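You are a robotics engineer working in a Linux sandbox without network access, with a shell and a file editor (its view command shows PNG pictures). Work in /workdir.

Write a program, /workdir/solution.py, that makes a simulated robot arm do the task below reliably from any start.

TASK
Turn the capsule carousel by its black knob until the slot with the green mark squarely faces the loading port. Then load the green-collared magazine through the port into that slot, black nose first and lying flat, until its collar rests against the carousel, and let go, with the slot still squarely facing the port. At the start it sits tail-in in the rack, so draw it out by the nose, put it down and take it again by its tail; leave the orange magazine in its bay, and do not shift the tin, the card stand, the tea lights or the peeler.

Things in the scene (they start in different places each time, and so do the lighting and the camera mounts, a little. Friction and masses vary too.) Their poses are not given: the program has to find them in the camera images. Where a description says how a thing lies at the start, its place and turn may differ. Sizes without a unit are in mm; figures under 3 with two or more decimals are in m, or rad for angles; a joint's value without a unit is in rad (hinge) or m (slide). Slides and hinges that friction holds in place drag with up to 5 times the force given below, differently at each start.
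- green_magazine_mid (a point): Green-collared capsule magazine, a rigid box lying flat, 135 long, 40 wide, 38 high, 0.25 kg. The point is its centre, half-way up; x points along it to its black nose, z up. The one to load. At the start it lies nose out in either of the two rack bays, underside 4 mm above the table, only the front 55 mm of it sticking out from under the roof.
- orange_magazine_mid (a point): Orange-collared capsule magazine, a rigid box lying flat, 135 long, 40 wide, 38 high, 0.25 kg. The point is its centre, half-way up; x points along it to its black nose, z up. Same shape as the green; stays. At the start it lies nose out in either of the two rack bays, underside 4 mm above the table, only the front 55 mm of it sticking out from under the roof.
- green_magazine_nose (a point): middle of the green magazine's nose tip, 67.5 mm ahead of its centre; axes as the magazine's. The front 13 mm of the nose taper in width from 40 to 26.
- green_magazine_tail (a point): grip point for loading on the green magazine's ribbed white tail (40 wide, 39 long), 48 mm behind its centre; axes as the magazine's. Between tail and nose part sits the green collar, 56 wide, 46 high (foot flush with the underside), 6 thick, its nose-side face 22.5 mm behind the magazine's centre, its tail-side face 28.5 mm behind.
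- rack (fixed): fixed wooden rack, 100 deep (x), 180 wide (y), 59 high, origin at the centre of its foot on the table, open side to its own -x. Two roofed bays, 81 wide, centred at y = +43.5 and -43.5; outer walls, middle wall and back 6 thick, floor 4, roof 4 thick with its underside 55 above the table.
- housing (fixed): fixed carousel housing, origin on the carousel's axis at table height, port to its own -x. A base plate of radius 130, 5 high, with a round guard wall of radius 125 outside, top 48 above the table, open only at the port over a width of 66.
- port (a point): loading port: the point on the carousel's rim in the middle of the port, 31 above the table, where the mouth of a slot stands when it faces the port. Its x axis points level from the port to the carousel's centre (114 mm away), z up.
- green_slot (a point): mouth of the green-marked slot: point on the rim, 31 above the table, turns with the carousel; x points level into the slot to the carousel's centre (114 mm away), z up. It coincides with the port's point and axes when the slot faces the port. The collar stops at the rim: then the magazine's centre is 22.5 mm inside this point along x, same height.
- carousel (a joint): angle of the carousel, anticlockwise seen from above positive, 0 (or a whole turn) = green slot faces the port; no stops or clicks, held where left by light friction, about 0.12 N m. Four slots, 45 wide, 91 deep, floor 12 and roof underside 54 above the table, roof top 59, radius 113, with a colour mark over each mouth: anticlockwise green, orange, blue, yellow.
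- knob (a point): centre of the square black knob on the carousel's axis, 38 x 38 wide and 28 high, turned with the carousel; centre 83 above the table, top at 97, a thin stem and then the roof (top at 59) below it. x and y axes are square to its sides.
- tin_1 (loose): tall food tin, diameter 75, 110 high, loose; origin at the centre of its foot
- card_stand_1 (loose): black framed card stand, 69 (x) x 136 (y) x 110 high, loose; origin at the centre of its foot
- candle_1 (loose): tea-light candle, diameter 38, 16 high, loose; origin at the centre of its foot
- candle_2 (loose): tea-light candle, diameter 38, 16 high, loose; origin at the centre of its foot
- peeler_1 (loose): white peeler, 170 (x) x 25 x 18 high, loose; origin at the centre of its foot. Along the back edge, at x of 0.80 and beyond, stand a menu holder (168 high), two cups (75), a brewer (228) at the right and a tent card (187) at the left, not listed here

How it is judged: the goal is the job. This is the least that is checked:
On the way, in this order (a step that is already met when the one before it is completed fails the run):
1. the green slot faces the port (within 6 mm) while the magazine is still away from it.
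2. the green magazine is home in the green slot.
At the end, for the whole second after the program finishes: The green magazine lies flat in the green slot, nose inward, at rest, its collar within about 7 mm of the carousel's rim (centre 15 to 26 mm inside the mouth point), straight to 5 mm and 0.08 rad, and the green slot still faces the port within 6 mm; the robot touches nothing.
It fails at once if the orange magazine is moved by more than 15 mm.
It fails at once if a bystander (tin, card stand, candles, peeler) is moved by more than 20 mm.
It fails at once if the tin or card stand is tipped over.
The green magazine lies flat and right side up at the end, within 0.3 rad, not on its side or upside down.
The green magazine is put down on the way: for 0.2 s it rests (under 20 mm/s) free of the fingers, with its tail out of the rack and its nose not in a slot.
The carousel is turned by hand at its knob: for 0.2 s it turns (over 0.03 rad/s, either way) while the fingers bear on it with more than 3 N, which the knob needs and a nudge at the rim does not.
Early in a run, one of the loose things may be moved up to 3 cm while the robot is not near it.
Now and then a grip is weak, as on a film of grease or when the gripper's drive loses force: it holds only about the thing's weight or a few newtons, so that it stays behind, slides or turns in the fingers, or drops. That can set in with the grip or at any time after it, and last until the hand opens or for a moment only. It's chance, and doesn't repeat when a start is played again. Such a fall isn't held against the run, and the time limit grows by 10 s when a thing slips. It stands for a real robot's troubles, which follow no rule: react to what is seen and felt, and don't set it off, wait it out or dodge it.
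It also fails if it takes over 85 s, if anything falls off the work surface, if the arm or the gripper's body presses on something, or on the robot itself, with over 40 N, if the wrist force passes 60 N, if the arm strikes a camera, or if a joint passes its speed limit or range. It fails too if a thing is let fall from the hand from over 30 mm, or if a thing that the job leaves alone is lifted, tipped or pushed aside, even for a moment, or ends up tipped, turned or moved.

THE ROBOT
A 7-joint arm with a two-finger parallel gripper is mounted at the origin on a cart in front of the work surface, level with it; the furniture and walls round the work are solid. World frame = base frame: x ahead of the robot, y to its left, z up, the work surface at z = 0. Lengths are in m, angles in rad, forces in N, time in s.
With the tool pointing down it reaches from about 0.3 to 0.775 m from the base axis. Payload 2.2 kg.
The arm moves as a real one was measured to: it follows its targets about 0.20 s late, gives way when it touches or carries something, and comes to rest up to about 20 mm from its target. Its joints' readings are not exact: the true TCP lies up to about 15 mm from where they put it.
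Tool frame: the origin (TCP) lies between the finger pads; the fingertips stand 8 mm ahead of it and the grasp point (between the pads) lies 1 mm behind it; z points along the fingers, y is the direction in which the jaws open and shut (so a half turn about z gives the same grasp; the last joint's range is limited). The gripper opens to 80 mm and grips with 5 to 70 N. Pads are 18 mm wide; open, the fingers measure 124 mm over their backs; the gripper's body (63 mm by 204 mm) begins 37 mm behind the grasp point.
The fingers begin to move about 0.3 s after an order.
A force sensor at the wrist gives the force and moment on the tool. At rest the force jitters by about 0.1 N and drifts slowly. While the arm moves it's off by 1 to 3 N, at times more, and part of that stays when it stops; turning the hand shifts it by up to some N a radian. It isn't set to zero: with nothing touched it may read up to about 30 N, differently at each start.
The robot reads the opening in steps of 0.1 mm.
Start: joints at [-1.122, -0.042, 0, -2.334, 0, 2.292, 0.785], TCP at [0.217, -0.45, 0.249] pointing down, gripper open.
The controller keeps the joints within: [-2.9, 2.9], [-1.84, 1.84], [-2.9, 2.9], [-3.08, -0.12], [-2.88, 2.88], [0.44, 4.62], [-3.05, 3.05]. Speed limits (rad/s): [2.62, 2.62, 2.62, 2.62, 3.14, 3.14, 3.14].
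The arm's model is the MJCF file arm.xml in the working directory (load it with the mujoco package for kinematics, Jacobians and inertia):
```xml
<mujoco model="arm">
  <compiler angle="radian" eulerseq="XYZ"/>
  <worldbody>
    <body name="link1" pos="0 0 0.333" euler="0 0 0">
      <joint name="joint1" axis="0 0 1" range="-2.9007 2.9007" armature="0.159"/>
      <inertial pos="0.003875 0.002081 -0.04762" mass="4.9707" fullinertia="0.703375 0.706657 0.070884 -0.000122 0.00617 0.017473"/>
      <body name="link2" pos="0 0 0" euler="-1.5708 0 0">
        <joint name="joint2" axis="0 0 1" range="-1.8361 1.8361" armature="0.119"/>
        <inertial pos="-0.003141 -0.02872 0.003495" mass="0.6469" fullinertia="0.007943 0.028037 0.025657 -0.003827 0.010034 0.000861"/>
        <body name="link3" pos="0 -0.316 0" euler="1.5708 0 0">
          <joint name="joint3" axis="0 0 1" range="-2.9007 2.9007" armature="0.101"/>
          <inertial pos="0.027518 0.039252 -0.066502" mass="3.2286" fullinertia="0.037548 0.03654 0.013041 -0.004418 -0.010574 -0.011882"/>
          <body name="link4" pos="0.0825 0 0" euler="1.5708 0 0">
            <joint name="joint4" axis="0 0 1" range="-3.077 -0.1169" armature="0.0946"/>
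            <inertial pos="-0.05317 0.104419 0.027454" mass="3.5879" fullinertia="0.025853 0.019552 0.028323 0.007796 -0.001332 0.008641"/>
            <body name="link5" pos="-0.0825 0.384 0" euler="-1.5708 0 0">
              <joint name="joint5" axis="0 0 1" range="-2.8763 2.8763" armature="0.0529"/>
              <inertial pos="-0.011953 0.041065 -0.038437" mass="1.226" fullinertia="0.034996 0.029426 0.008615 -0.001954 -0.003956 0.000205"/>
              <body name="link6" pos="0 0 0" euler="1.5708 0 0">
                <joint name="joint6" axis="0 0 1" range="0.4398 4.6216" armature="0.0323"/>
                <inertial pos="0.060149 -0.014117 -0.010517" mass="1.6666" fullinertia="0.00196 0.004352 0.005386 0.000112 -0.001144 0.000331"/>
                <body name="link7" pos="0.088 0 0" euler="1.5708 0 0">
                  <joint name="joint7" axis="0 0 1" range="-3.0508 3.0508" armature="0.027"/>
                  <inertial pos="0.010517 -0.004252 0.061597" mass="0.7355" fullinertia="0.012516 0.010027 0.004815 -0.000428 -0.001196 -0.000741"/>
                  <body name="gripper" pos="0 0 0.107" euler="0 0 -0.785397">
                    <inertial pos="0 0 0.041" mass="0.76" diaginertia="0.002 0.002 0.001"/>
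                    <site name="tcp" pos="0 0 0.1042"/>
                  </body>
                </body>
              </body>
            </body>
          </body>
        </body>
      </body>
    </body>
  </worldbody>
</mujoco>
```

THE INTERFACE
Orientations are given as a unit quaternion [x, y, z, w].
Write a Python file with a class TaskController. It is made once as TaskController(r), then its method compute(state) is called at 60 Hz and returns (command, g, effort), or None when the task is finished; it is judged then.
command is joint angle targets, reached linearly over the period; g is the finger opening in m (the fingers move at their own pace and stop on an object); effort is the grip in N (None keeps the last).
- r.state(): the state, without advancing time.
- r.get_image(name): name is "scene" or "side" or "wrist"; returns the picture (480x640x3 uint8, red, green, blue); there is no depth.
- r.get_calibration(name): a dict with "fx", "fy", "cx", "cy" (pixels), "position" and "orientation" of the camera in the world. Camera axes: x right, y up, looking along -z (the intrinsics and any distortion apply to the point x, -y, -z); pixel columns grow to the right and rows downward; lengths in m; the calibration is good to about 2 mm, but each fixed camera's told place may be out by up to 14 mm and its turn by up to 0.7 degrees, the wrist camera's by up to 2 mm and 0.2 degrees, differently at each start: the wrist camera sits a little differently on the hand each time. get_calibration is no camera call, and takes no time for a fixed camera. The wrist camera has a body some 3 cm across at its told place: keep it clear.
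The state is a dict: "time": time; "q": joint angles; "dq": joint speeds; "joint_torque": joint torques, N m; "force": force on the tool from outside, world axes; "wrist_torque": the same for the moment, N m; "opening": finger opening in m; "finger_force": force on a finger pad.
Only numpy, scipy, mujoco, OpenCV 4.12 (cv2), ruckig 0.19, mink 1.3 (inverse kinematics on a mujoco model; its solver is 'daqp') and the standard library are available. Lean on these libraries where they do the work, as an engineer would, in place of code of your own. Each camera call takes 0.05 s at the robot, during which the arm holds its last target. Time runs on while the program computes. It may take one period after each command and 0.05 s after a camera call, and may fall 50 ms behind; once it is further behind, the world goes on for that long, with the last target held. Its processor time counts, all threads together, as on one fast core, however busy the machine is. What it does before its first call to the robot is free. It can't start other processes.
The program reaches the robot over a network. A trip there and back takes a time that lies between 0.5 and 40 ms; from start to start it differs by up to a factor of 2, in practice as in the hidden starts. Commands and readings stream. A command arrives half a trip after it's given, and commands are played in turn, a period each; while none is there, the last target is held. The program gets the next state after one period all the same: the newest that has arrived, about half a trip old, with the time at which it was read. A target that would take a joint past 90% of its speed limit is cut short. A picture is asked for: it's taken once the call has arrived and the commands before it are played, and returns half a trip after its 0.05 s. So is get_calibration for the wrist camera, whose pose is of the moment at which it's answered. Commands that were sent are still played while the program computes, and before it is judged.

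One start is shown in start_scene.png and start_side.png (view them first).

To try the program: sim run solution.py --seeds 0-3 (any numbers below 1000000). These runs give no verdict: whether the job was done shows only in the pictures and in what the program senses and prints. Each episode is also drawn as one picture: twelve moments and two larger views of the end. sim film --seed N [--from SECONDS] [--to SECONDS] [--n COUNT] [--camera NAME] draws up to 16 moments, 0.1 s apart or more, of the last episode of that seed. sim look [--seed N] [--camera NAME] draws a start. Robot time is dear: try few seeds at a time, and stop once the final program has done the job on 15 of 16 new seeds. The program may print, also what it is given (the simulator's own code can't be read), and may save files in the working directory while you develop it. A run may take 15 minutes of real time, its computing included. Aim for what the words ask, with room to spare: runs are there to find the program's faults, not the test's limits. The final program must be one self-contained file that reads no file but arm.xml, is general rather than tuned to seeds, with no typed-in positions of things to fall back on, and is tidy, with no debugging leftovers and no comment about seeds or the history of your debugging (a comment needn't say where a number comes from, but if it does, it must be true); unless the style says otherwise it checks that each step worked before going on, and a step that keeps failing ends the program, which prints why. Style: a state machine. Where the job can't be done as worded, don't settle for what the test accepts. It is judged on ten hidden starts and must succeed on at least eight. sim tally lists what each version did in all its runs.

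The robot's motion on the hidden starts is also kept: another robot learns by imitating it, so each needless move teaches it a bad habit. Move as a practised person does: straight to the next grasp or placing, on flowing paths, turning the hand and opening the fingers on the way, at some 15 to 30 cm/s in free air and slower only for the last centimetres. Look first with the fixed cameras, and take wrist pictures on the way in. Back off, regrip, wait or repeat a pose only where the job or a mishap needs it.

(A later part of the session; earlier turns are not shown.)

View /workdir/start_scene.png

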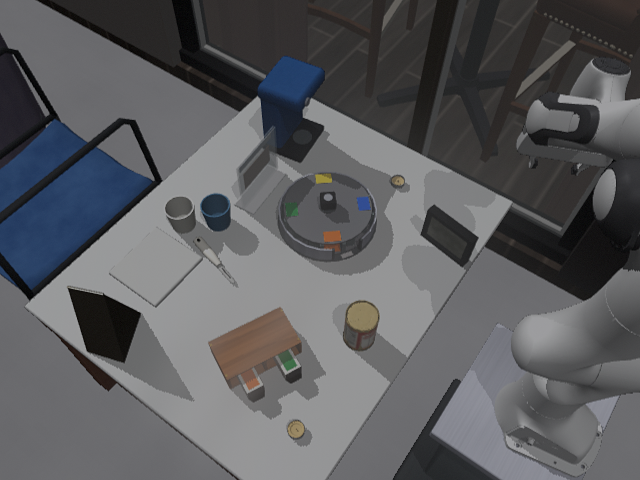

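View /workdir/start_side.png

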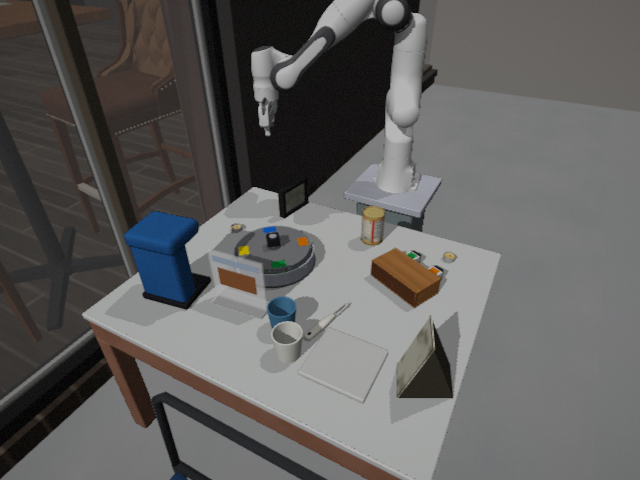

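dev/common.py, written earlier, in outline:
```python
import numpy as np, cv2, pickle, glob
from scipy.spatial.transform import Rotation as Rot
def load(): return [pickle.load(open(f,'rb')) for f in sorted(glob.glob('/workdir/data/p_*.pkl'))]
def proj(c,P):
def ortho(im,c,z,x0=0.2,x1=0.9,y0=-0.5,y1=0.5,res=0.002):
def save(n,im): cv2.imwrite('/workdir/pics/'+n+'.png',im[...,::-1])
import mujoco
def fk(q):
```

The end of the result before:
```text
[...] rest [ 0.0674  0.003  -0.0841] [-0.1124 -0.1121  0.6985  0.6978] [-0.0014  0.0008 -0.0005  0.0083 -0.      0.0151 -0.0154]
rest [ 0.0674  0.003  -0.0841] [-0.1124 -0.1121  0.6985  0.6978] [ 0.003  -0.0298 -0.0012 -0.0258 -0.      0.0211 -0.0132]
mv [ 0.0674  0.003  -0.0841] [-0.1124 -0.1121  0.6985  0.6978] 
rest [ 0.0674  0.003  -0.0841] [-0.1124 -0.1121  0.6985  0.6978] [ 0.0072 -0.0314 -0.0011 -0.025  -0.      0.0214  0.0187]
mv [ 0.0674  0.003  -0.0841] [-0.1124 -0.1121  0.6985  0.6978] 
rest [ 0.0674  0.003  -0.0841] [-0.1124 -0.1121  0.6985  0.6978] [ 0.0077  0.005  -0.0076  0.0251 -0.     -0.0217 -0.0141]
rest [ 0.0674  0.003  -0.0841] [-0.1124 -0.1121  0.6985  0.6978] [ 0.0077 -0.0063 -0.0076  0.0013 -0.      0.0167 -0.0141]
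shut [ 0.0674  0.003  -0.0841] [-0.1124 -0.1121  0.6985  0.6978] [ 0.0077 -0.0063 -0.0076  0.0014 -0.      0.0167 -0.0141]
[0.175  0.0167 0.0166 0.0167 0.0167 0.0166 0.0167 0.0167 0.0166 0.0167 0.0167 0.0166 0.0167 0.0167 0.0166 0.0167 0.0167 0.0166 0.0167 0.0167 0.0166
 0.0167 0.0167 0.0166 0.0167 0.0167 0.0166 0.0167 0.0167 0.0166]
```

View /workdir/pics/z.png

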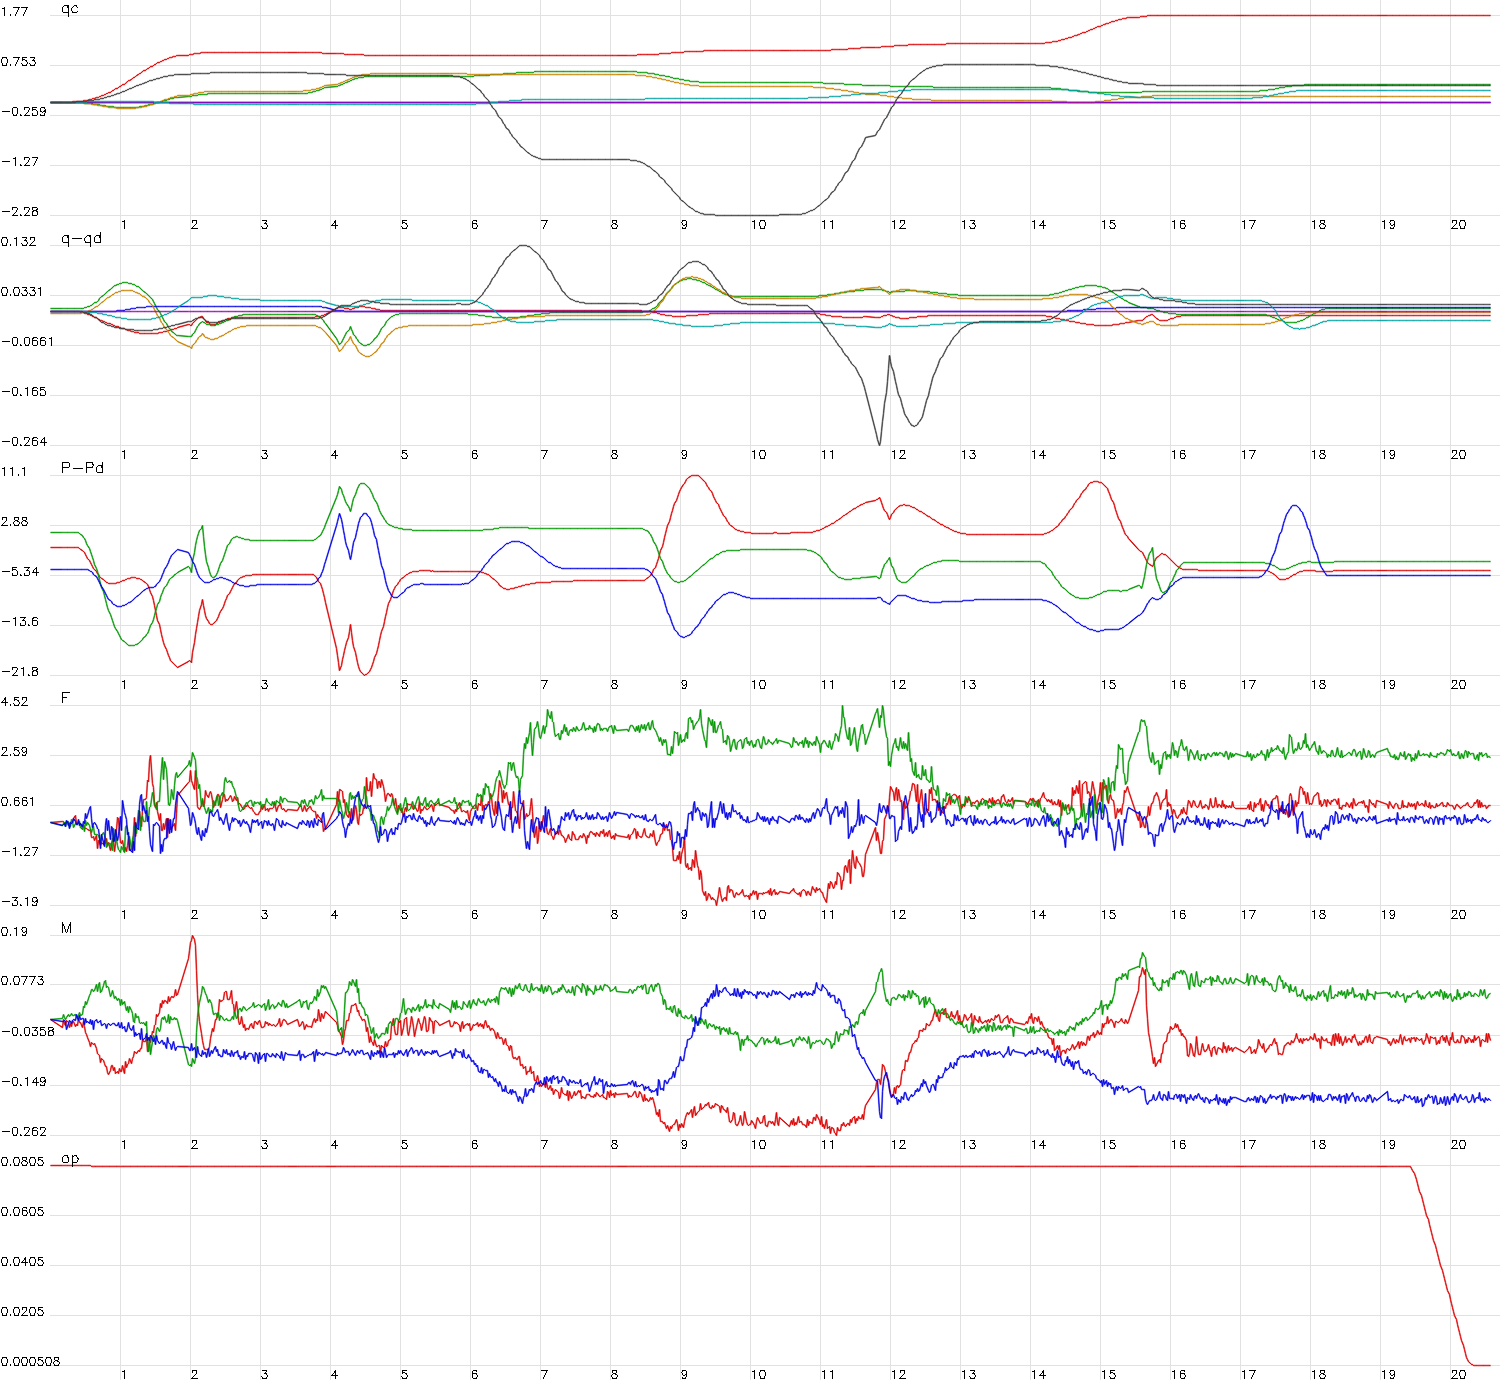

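```bash
cd /workdir/dev; cat > ident.py <<'E'
from common import *
from common import _m as m,_d as d
from scipy.signal import savgol_filter
np.set_printoptions(precision=3,suppress=True,linewidth=170)
log,pics=pickle.load(open('../data/survey.pkl','rb'))
t=np.array([l[0]['time'] for l in log]); q=np.array([l[0]['q'] for l in log]); qc=np.array([l[1] for l in log]);dq=np.array([l[0]['dq'] for l in log]);tau=np.array([l[0]['joint_torque'] for l in log])
ddq=np.gradient(savgol_filter(dq,7,2,axis=0),t,axis=0)
G=[];Js=[];Ma=[]
for a,b,c in zip(q,dq,ddq):
    d.qpos[:]=a; d.qvel[:]=b; mujoco.mj_forward(m,d); G.append(d.qfrc_bias.copy()); J=np.zeros((6,7)); mujoco.mj_jacSite(m,d,J[:3],J[3:],0); Js.append(J); r=np.zeros(7); mujoco.mj_mulM(m,d,r,c); Ma.append(r)
G=np.array(G);Js=np.array(Js);Ma=np.array(Ma)
Kq=np.array([40,30,50,25,35,25,10]);Kx=np.array([400,400,400,15,15,15]);Dq=np.array([4,6,5,5,3,2,1]);Dx=np.array([37,37,37,2,2,2])
qd=np.stack([np.interp(t-.06,t,qc[:,k]) for k in range(7)],1)
T=np.array([(np.diag(Kq)+J.T@np.diag(Kx)@J)@e-(np.diag(Dq)+J.T@np.diag(Dx)@J)@v for J,e,v in zip(Js,qd-q,dq)])
plot('z',t,[('j%d tau-G, model-Ma, dq, e'%(k+1),np.c_[(tau-G-Ma)[:,k],(T-Ma)[:,k],dq[:,k]*3,(qd-q)[:,k]*10]) for k in (0,1,2,3,5,6)])
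E
python ident.py
```

View /workdir/pics/z.png

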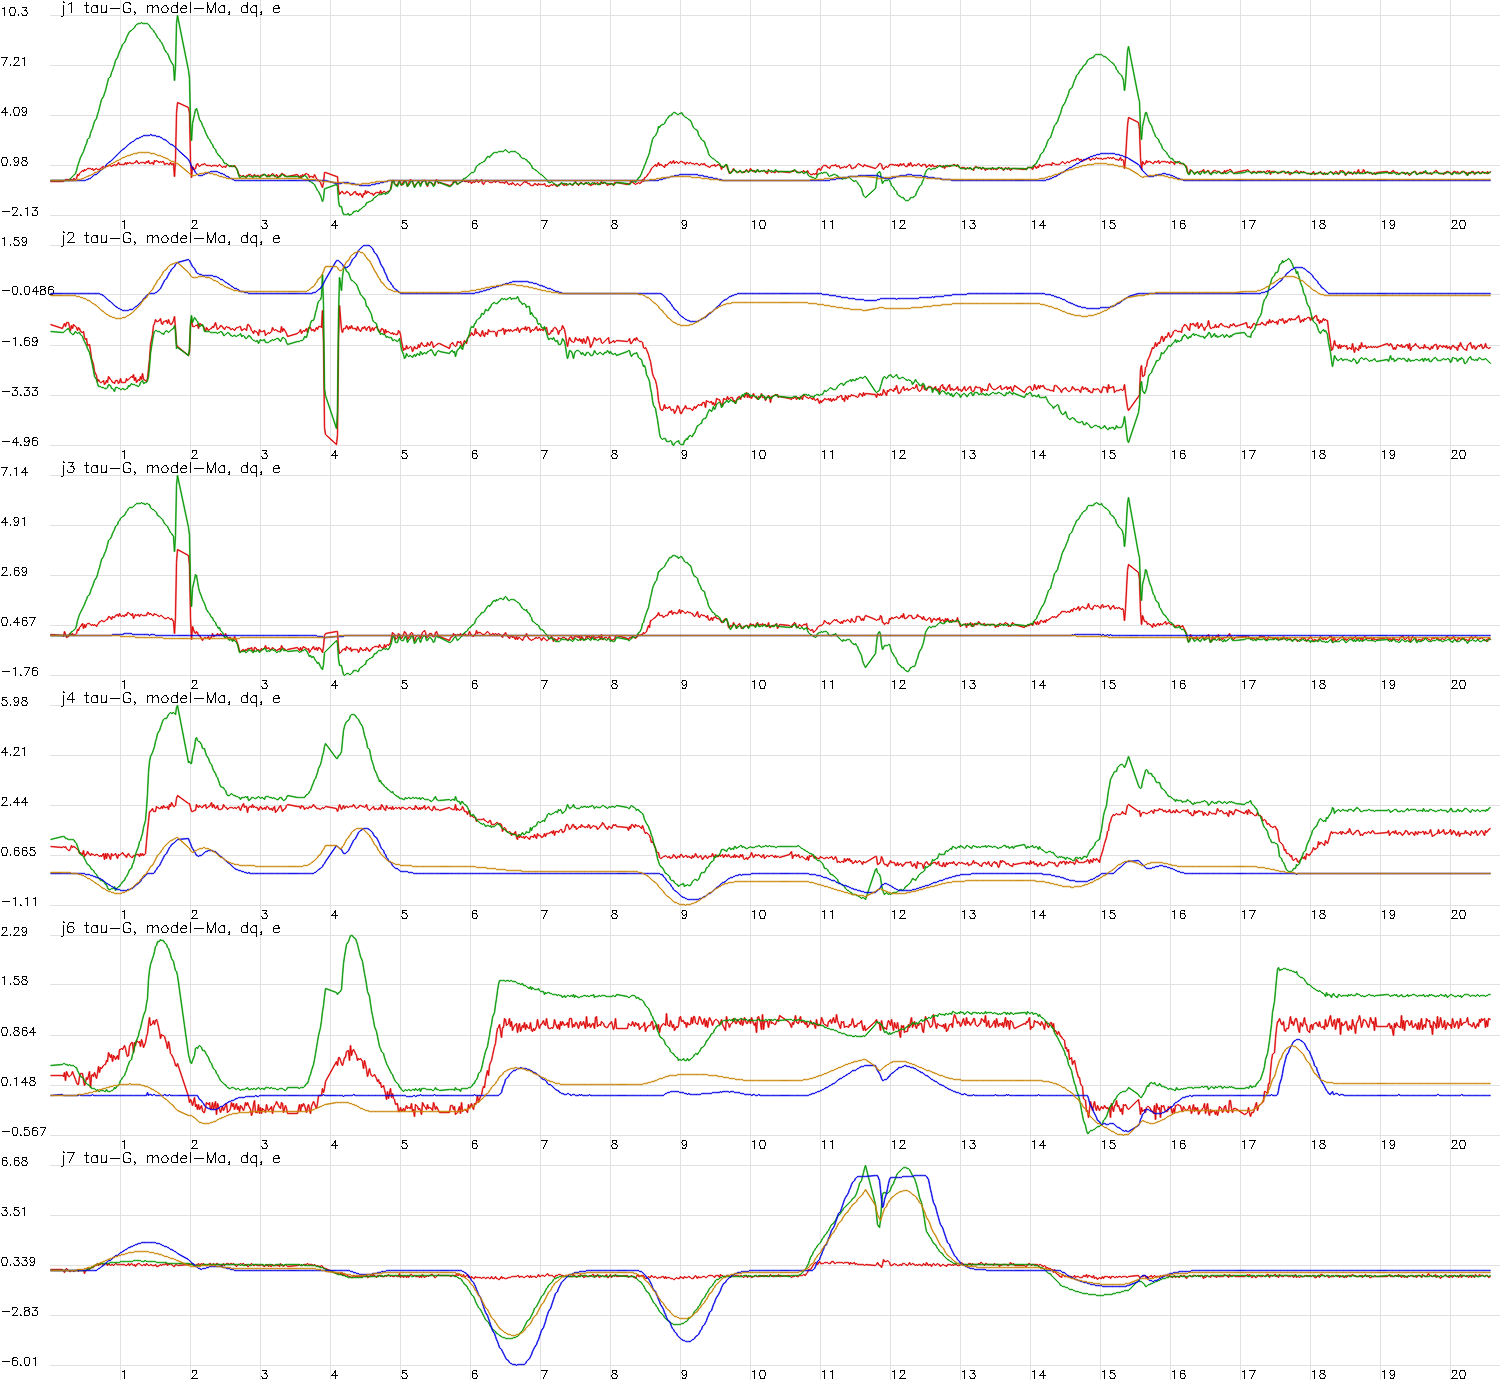

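```bash
cd /workdir/dev; cat >> ident.py <<'E'
from scipy.optimize import least_squares
from scipy.signal import lfilter
# command timeline on a fine grid
tf=np.arange(0,t[-1],1/600); ts=np.r_[0,t[1:]]
kt=[];kq=[]
for i in range(1,len(t)):
    if t[i]-t[i-1]>.03: kt.append(t[i]-1/60); kq.append(qc[i-1])
    kt.append(t[i]); kq.append(qc[i])
kq=np.array(kq); qf=np.stack([np.interp(tf,kt,kq[:,k]) for k in range(7)],1)
ok=(t>.3)&(np.abs(dq[:,6])<1.6)
def model(x):
    Kq,Dq=x[:7],x[7:14];Kx=np.repeat(x[14:16],3);Dx=np.repeat(x[16:18],3)
    a=np.exp(-1/600/max(x[19],1e-4)); f=lfilter([1-a],[1,-a],qf-qf[0],axis=0)+qf[0]
    qd=np.stack([np.interp(t-x[18],tf,f[:,k]) for k in range(7)],1)
    e=qd-q
    return Kq*e-Dq*dq+np.einsum('nij,ni->nj',Js,Kx*np.einsum('nij,nj->ni',Js,e)-Dx*np.einsum('nij,nj->ni',Js,dq))
x0=np.r_[Kq,Dq,400,15,37,2,.08,.03]
r=least_squares(lambda x:np.r_[(model(x)-(tau-G))[ok].ravel(),.3*(x-x0)/x0],x0,loss='soft_l1',f_scale=.2,x_scale=x0)
print(r.x, (model(r.x)-(tau-G))[ok].std(0))
T=model(r.x)
plot('z',t,[('j%d tau-G, model'%(k+1),np.c_[(tau-G)[:,k],np.where(ok,T[:,k],0),dq[:,k]]) for k in range(7)],H=200)
E
python ident.py
```

View /workdir/pics/z.png

```text
[ 52.521  43.022  38.59   24.586  42.834  30.892  13.308   7.215   8.852  -9.022   6.751   2.649   4.614   1.945 320.808   9.676  30.98    1.241   0.112   0.001] [0.162 0.135 0.182 0.198 0.11  0.167 0.086]
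```

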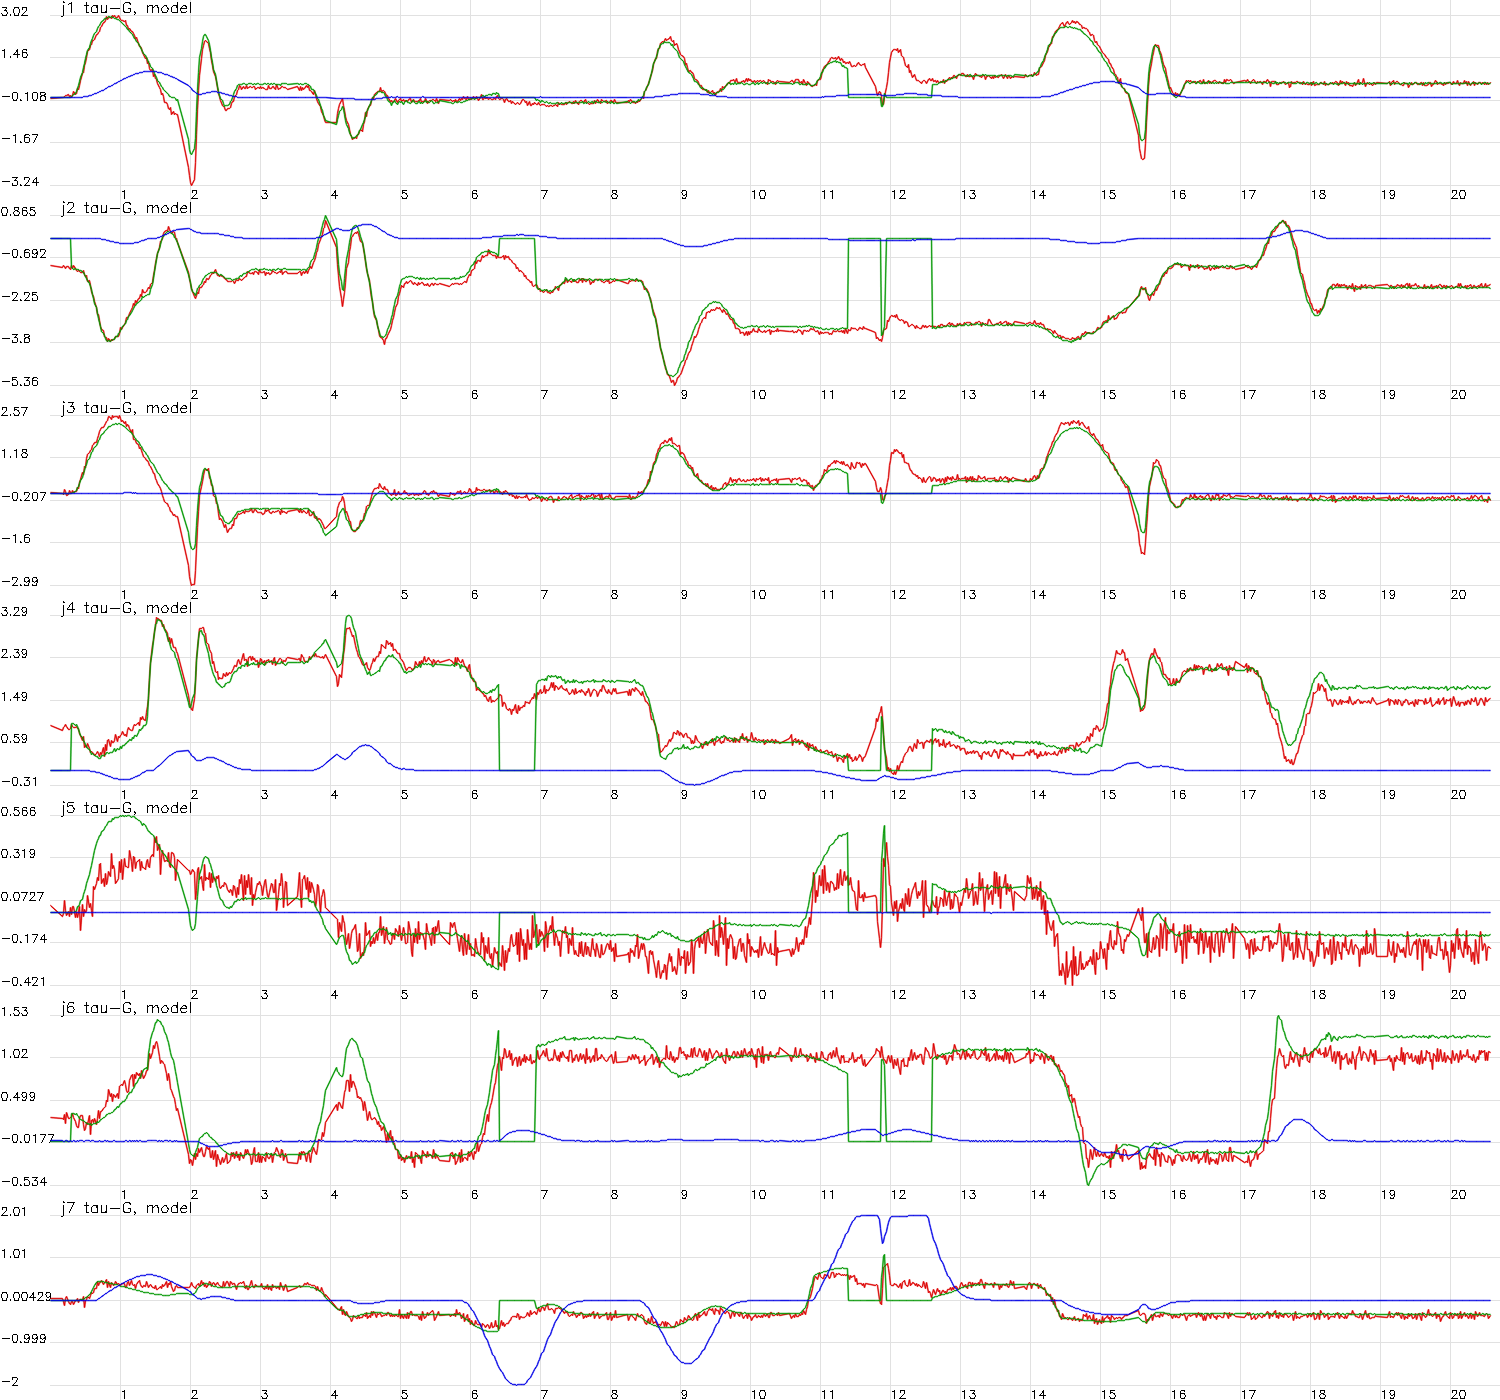

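```bash
cd /workdir/dev; python - <<'E'
s=open('ident.py').read()
s=s.replace("    e=qd-q\n","    e=qd-q\n    Js=J0.copy(); Js[:,:3]+=np.cross(J0[:,3:].transpose(0,2,1),np.array([0,0,x[20]])).transpose(0,2,1)\n").replace("x0=np.r_[Kq,Dq,400,15,37,2,.08,.03]","J0=Js;x0=np.r_[Kq,Dq,400,15,37,2,.08,.03,.1]")
open('ident.py','w').write(s)
E
python ident.py
```

```text
[ 40.533  28.741  46.501  24.768  35.56   24.623   9.622   5.557   7.315  -0.979   5.947   2.658   2.585   1.363 387.788  14.818  36.92    1.964   0.117   0.      0.12 ] [0.132 0.105 0.126 0.108 0.066 0.067 0.066]
```

```bash
cd /workdir/dev; cat > geo.py <<'E'
from common import *
np.set_printoptions(precision=4,suppress=True,linewidth=170)
log,pics=pickle.load(open('../data/survey.pkl','rb'))
def big(i,z,c0,h=.14,res=.0004):
    tag,im,c,a,b,e=pics[i]
    o=ortho(im,c,z,c0[0]-h,c0[0]+h,c0[1]-h,c0[1]+h,res)[:700,:700].copy()
    return np.clip(o*1.4,0,255).astype(np.uint8)
save('z',np.vstack([np.hstack([big(5,.059,(.665,-.11)),big(7,.048,(.665,-.11))]),np.hstack([big(9,.005,(.58,-.06),.07,.0002),big(12,.042,(.46,.35),.07,.0002)])]))
E
python geo.py
```

View /workdir/pics/z.png

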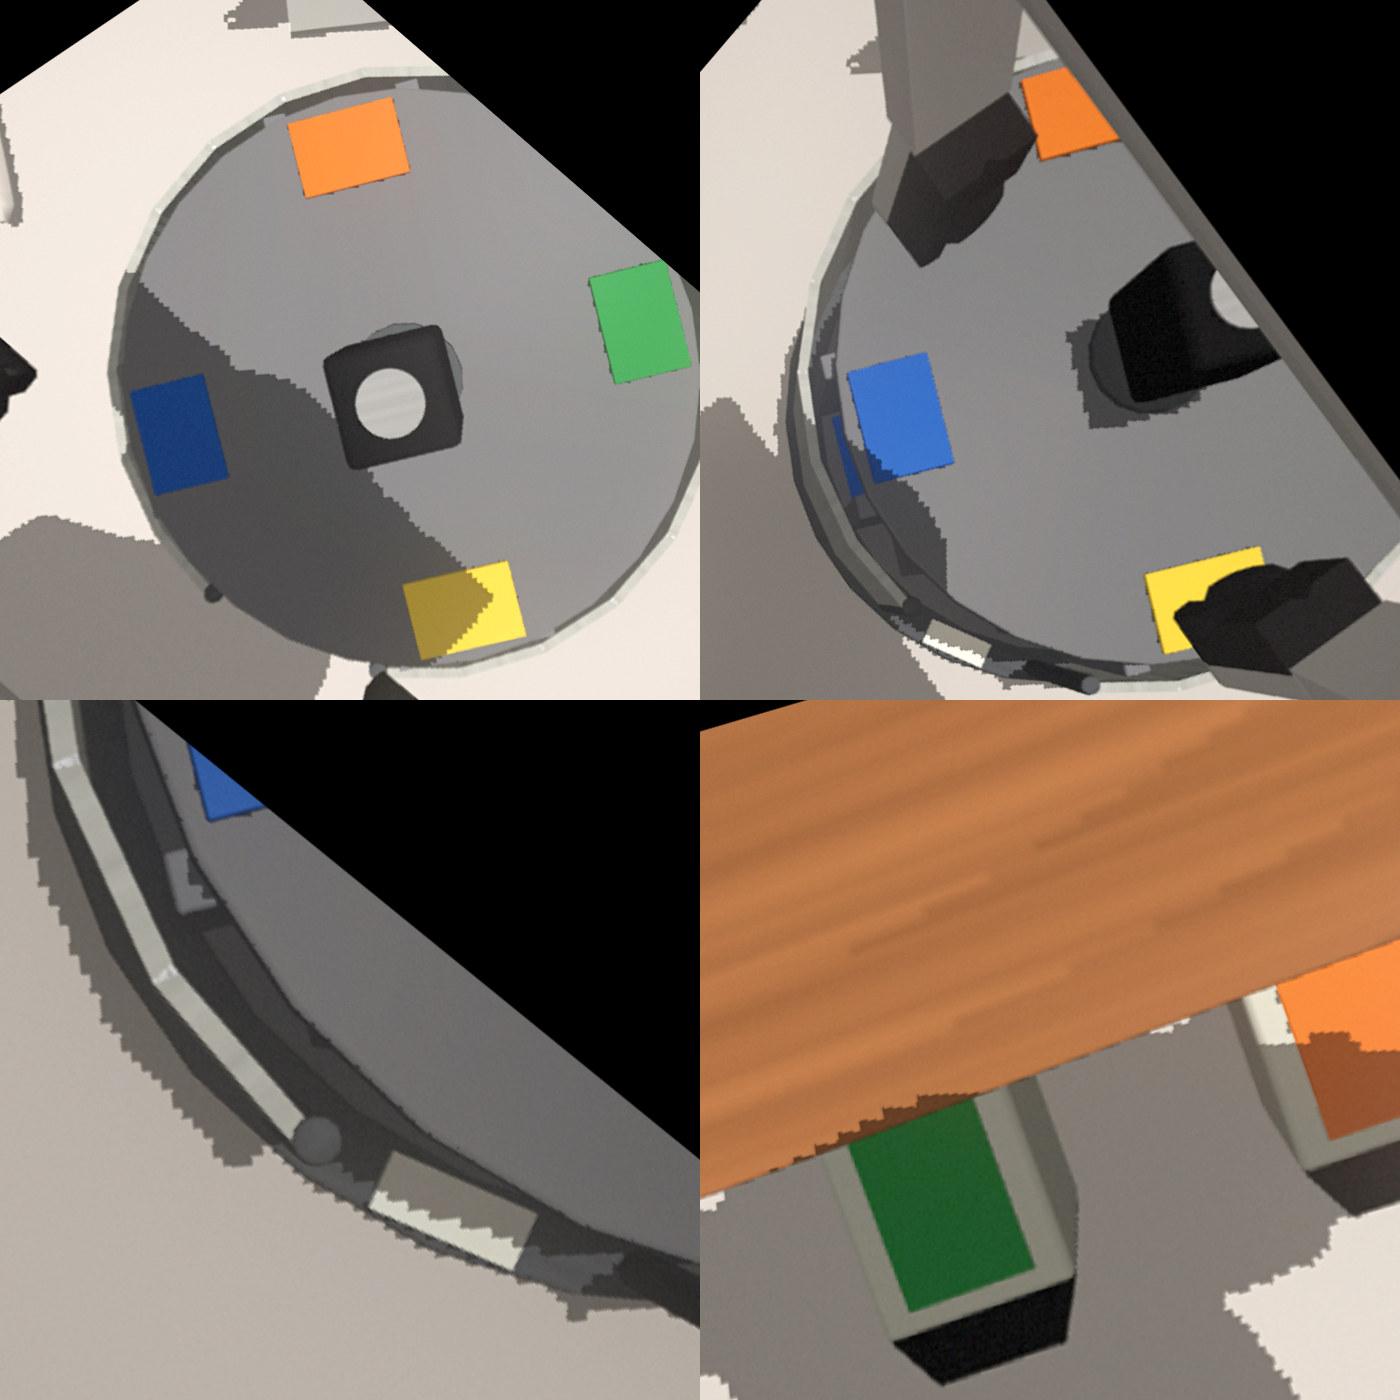

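```bash
cd /workdir/dev; cat > geo2.py <<'E'
from common import *
from scipy.optimize import least_squares
np.set_printoptions(precision=4,suppress=True,linewidth=170)
log,pics=pickle.load(open('../data/survey.pkl','rb'))
T=np.array([l[0]['time'] for l in log]); Q=np.array([l[0]['q'] for l in log])
def tint(p,c):
    r,g,b=np.moveaxis(p.astype(np.float32),-1,0)
    return {0:(g-np.maximum(r,b))/(g+10),1:(r-b)/(r+10),2:(b-r)/(b+10),3:(g-b)/(g+10)}[c]
S=np.linspace(.15,.85,8)
def model(dim):
    a,b,h=dim; C=np.array([[a,-h],[b,-h],[b,h],[a,h]]);P=[];N=[];K=[]
    for k in range(4):
        R=Rot.from_euler('z',k*np.pi/2).as_matrix()[:2,:2]
        for i in range(4):
            p,q=R@C[i],R@C[(i+1)%4]
            for s in S: P.append([*(p+s*(q-p)),0]); N.append([*(q-p),0]);K.append(k)
    return np.array(P),np.array(N),np.array(K)
def W(x,P): return Rot.from_rotvec([x[4],x[5],0]).apply(Rot.from_euler('z',x[3]).apply(P))+x[:3]
def edges(im,c,x,dim,w):
    P,N,K=model(dim); u=proj(c,W(x,P)); t=proj(c,W(x,P+.01*N))-u; t/=np.linalg.norm(t,axis=1)[:,None]; n=np.c_[-t[:,1],t[:,0]]
    o=np.arange(-w,w+.1,.5); g=(u[:,None]+n[:,None]*o[None,:,None]).astype(np.float32)
    pr=cv2.remap(im.astype(np.float32),g[...,0],g[...,1],cv2.INTER_LINEAR,borderMode=cv2.BORDER_REPLICATE)
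    v=np.array([tint(p,k) for p,k in zip(pr,K)]); d=v[:,:-4]-v[:,4:]; j=d.argmax(1); oo=o[2:-2]
    wt=np.clip(d-.5*d.max(1)[:,None],0,None)*(abs(np.arange(len(oo))-j[:,None])<5)
    e=u+n*((wt*oo).sum(1)/(wt.sum(1)+1e-9))[:,None]
    return (d.max(1)>.2)&(e[:,0]>2)&(e[:,0]<637)&(e[:,1]>2)&(e[:,1]<466),e,n
dim=np.array([.079,.109,.021]); obs=[]
for i in [0,1,2,3,4,5,6,7,8]:
    tag,im,c,a,b,e_=pics[i]; x=np.array([.645,-.115,.059,-1.32,0,0]) if i>1 else np.array([.657,-.11,.059,-1.32,0,0])
    for w in (20,12,6,3,3) if i>1 else (6,4,3,2):
        ok,e,n=edges(im,c,x,dim,w); P=model(dim)[0]
        r=least_squares(lambda x:np.r_[((proj(c,W(x,P))-e)*n).sum(1)[ok],x[4:]*(30 if w>3 or i<2 else 1),(x[2]-.059)*(1e4 if i<2 else 10)],x,loss='cauchy',f_scale=w/6,x_scale=.01); x=r.x
    print(i,tag,ok.sum(),x,np.median(abs(r.fun)),(abs(r.fun)<1).sum()); obs.append((i,ok,e,n,x))
def res(z):
    out=[]
    for k,(i,ok,e,n,x) in enumerate(obs[2:]):
        out.append(((proj(pics[i][2],W(z[2+6*k:8+6*k],model([z[0],.109,z[1]])[0]))-e)*n).sum(1)[ok])
    return np.concatenate(out)
r=least_squares(res,np.r_[.079,.021,np.concatenate([o[4] for o in obs[2:]])],loss='cauchy',f_scale=.4,x_scale=.01); print(r.x[:2],r.x[2:].reshape(-1,6),np.median(abs(r.fun)))
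X=r.x[2:].reshape(-1,6)
# joint offsets + capture time
p,R=fk(pics[3][5]['q']); c=pics[3][2]; ct=R.T@(c['position']-p); cR=R.T@Rot.from_quat(c['orientation']).as_matrix()
def res2(z):
    out=[]
    for (i,ok,e,n,x) in obs[2:]:
        tag,im,c,a,b,e_=pics[i]; f=z[20]
        h=b['time']-a['time']; q=a['q']*(2*f**3-3*f*f+1)+h*a['dq']*(f**3-2*f*f+f)+b['q']*(3*f*f-2*f**3)+h*b['dq']*(f**3-f*f)
        p,R=fk(q+z[:7]); c=dict(c,position=p+R@(ct+z[7:10]),orientation=(Rot.from_matrix(R@cR)*Rot.from_rotvec(z[10:13])).as_quat())
        out.append(((proj(c,W(np.r_[z[13:15],.0595,z[15],0,0],model(z[16:19])[0]))-e)*n).sum(1)[ok])
    return np.r_[np.concatenate(out),z[:7]/.02,z[7:10]/.002,z[10:13]/.004]
r=least_squares(res2,np.r_[np.zeros(13),.645,-.115,-1.32,dim,0,.5],loss='cauchy',f_scale=.7,x_scale=.01); print(r.x,np.median(abs(r.fun)))
k=0
for o in obs[2:]: n=o[1].sum(); print(np.median(abs(r.fun[k:k+n])));k+=n
E
python geo2.py
```

```text
0 scene 128 [ 0.6563 -0.1138  0.059  -1.3276  0.0425  0.0099] 0.19633738456805722 130
1 side 128 [ 0.6476 -0.1264  0.059  -1.3457  0.0118 -0.0027] 0.3071974340850803 131
2 mv 0 [ 2.2022  0.2839  0.059  -1.3199 -0.     -0.    ] 5.990658653545161e-16 3
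3 rest 0 [ 0.8655 -0.9718  0.059  -1.3238 -0.     -0.    ] 2.0118955048581676e-13 3
4 mv 0 [ 0.7979 -0.6903  0.059  -1.3333 -0.     -0.    ] 1.7107633165479223e-19 3
5 rest 0 [ 0.8067 -0.7463  0.059  -1.3266  0.      0.    ] 1.9588325296102633e-20 3
6 rest 0 [ 0.4854  0.5084  0.059  -1.3199 -0.      0.    ] 2.7282739333244825e-18 3
7 rest 14 [ 0.6454 -0.0922  0.0819 -1.2451  0.1825 -0.0162] 0.1072937860447789 14
8 mv 19 [ 0.6302 -0.1191  0.0861 -1.483  -0.5306  0.0145] 0.1302600469696404 22
[0.0817 0.0174] [[ 2.2035  0.2749  0.0509 -1.3002 -0.0194 -0.023 ]
 [ 0.8592 -0.9583  0.0932 -1.3341 -0.0375  0.014 ]
 [ 0.8017 -0.7007  0.0571 -1.3176 -0.0065 -0.0111]
 [ 0.8174 -0.7482  0.0593 -1.3268 -0.0001  0.0003]
 [ 0.4854  0.5084  0.059  -1.3199 -0.     -0.    ]
 [ 0.652  -0.0939  0.081  -1.3449  0.1377  0.0722]
 [ 0.628  -0.1215  0.077  -1.4813 -0.086  -0.0002]] 0.04778332756423378
[ 0.      0.0419 -0.0009 -0.0021 -0.0023  0.0004 -0.0005  0.0002 -0.0251  0.0001  0.0001  0.0002  0.0001  0.615  -0.1037 -1.2764  0.0733  0.1072  0.0163 -0.      0.2827] 0.0926639533115885
nan
nan
nan
nan
nan
0.4642082380822511
0.07216549947880635
numpy/_core/fromnumeric.py:3860: RuntimeWarning: Mean of empty slice.
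  return _methods._mean(a, axis=axis, dtype=dtype,
numpy/_core/_methods.py:144: RuntimeWarning: invalid value encountered in scalar divide
  ret = ret.dtype.type(ret / rcount)
```

```bash
cd /workdir/dev; python - <<'E'
s=open('geo2.py').read()
s=s.replace("from scipy.optimize import least_squares","""class O: pass
def least_squares(f,x,loss,f_scale,x_scale):
    x=x.copy()
    for it in range(12):
        r=f(x); J=np.stack([(f(x+1e-6*e)-r)/1e-6 for e in np.eye(len(x))],1); w=1/(1+(r/(f_scale*max(1,5-it)))**2)
        x-=np.linalg.solve(J.T@(w[:,None]*J)+1*np.eye(len(x)),J.T@(w*r))
    o=O();o.x=x;o.fun=f(x);return o""").replace("[.645,-.115,.059,-1.32,0,0]","[.655,-.122,.059,-1.32,0,0]").replace("(30 if w>3 or i<2 else 1)","(1000 if w>3 or i<2 else 10)")
open('geo2.py','w').write(s)
E
python geo2.py
```

```text
0 scene 128 [ 0.6563 -0.1137  0.059  -1.3372  0.0001  0.    ] 0.2713097520844078 131
1 side 128 [ 0.6476 -0.1263  0.059  -1.3423  0.0001 -0.0001] 0.24891652186316046 131
2 mv 1 [ 0.7441 -0.0918  0.059  -1.2403 -0.      0.    ] 1.4996369602159464e-20 4
3 rest 64 [ 0.6581 -0.1324  0.0636 -1.3267 -0.055   0.0157] 0.15746733597766305 51
4 mv 0 [ 0.6938 -0.2545  0.059  -1.3124 -0.      0.    ] 1.8035209098039227e-196 3
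5 rest 128 [ 0.6542 -0.1325  0.0627 -1.3255 -0.0318 -0.0077] 0.6747519213284678 88
6 rest 0 [ 0.4097  0.8436  0.059  -1.3282 -0.      0.    ] 9.66358371262389e-195 3
7 rest 38 [ 0.6533 -0.1271  0.0616 -1.3178  0.0323 -0.0182] 0.12664900925295625 38
8 mv 24 [ 0.6308 -0.1224  0.0807 -1.4884 -0.2009  0.0186] 0.08991515121230442 26
[0.0783 0.0214] [[ 0.7435 -0.092   0.0587 -1.2403  0.     -0.    ]
 [ 0.6573 -0.133   0.0631 -1.327  -0.0292 -0.0071]
 [ 0.6938 -0.2545  0.059  -1.3124 -0.      0.    ]
 [ 0.6543 -0.1328  0.0627 -1.3261 -0.0269 -0.0067]
 [ 0.4097  0.8436  0.059  -1.3282 -0.      0.    ]
 [ 0.6535 -0.1277  0.0639 -1.3243 -0.0208 -0.0095]
 [ 0.631  -0.1226  0.0815 -1.4897 -0.2467  0.0197]] 0.07420034637531339
[ 0.      0.0067  0.0017 -0.0028  0.0308 -0.0007  0.0011 -0.0032  0.0002  0.0004 -0.0015  0.0006  0.0002  0.6496 -0.1233 -1.3454  0.077   0.1072  0.0211  0.      0.1219] 0.10049217940225469
93.11365905876835
0.06834973163756032
nan
0.09204115755508757
nan
0.08444856511143291
15.121906204111728
numpy/_core/fromnumeric.py:3860: RuntimeWarning: Mean of empty slice.
  return _methods._mean(a, axis=axis, dtype=dtype,
numpy/_core/_methods.py:144: RuntimeWarning: invalid value encountered in scalar divide
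  ret = ret.dtype.type(ret / rcount)
```

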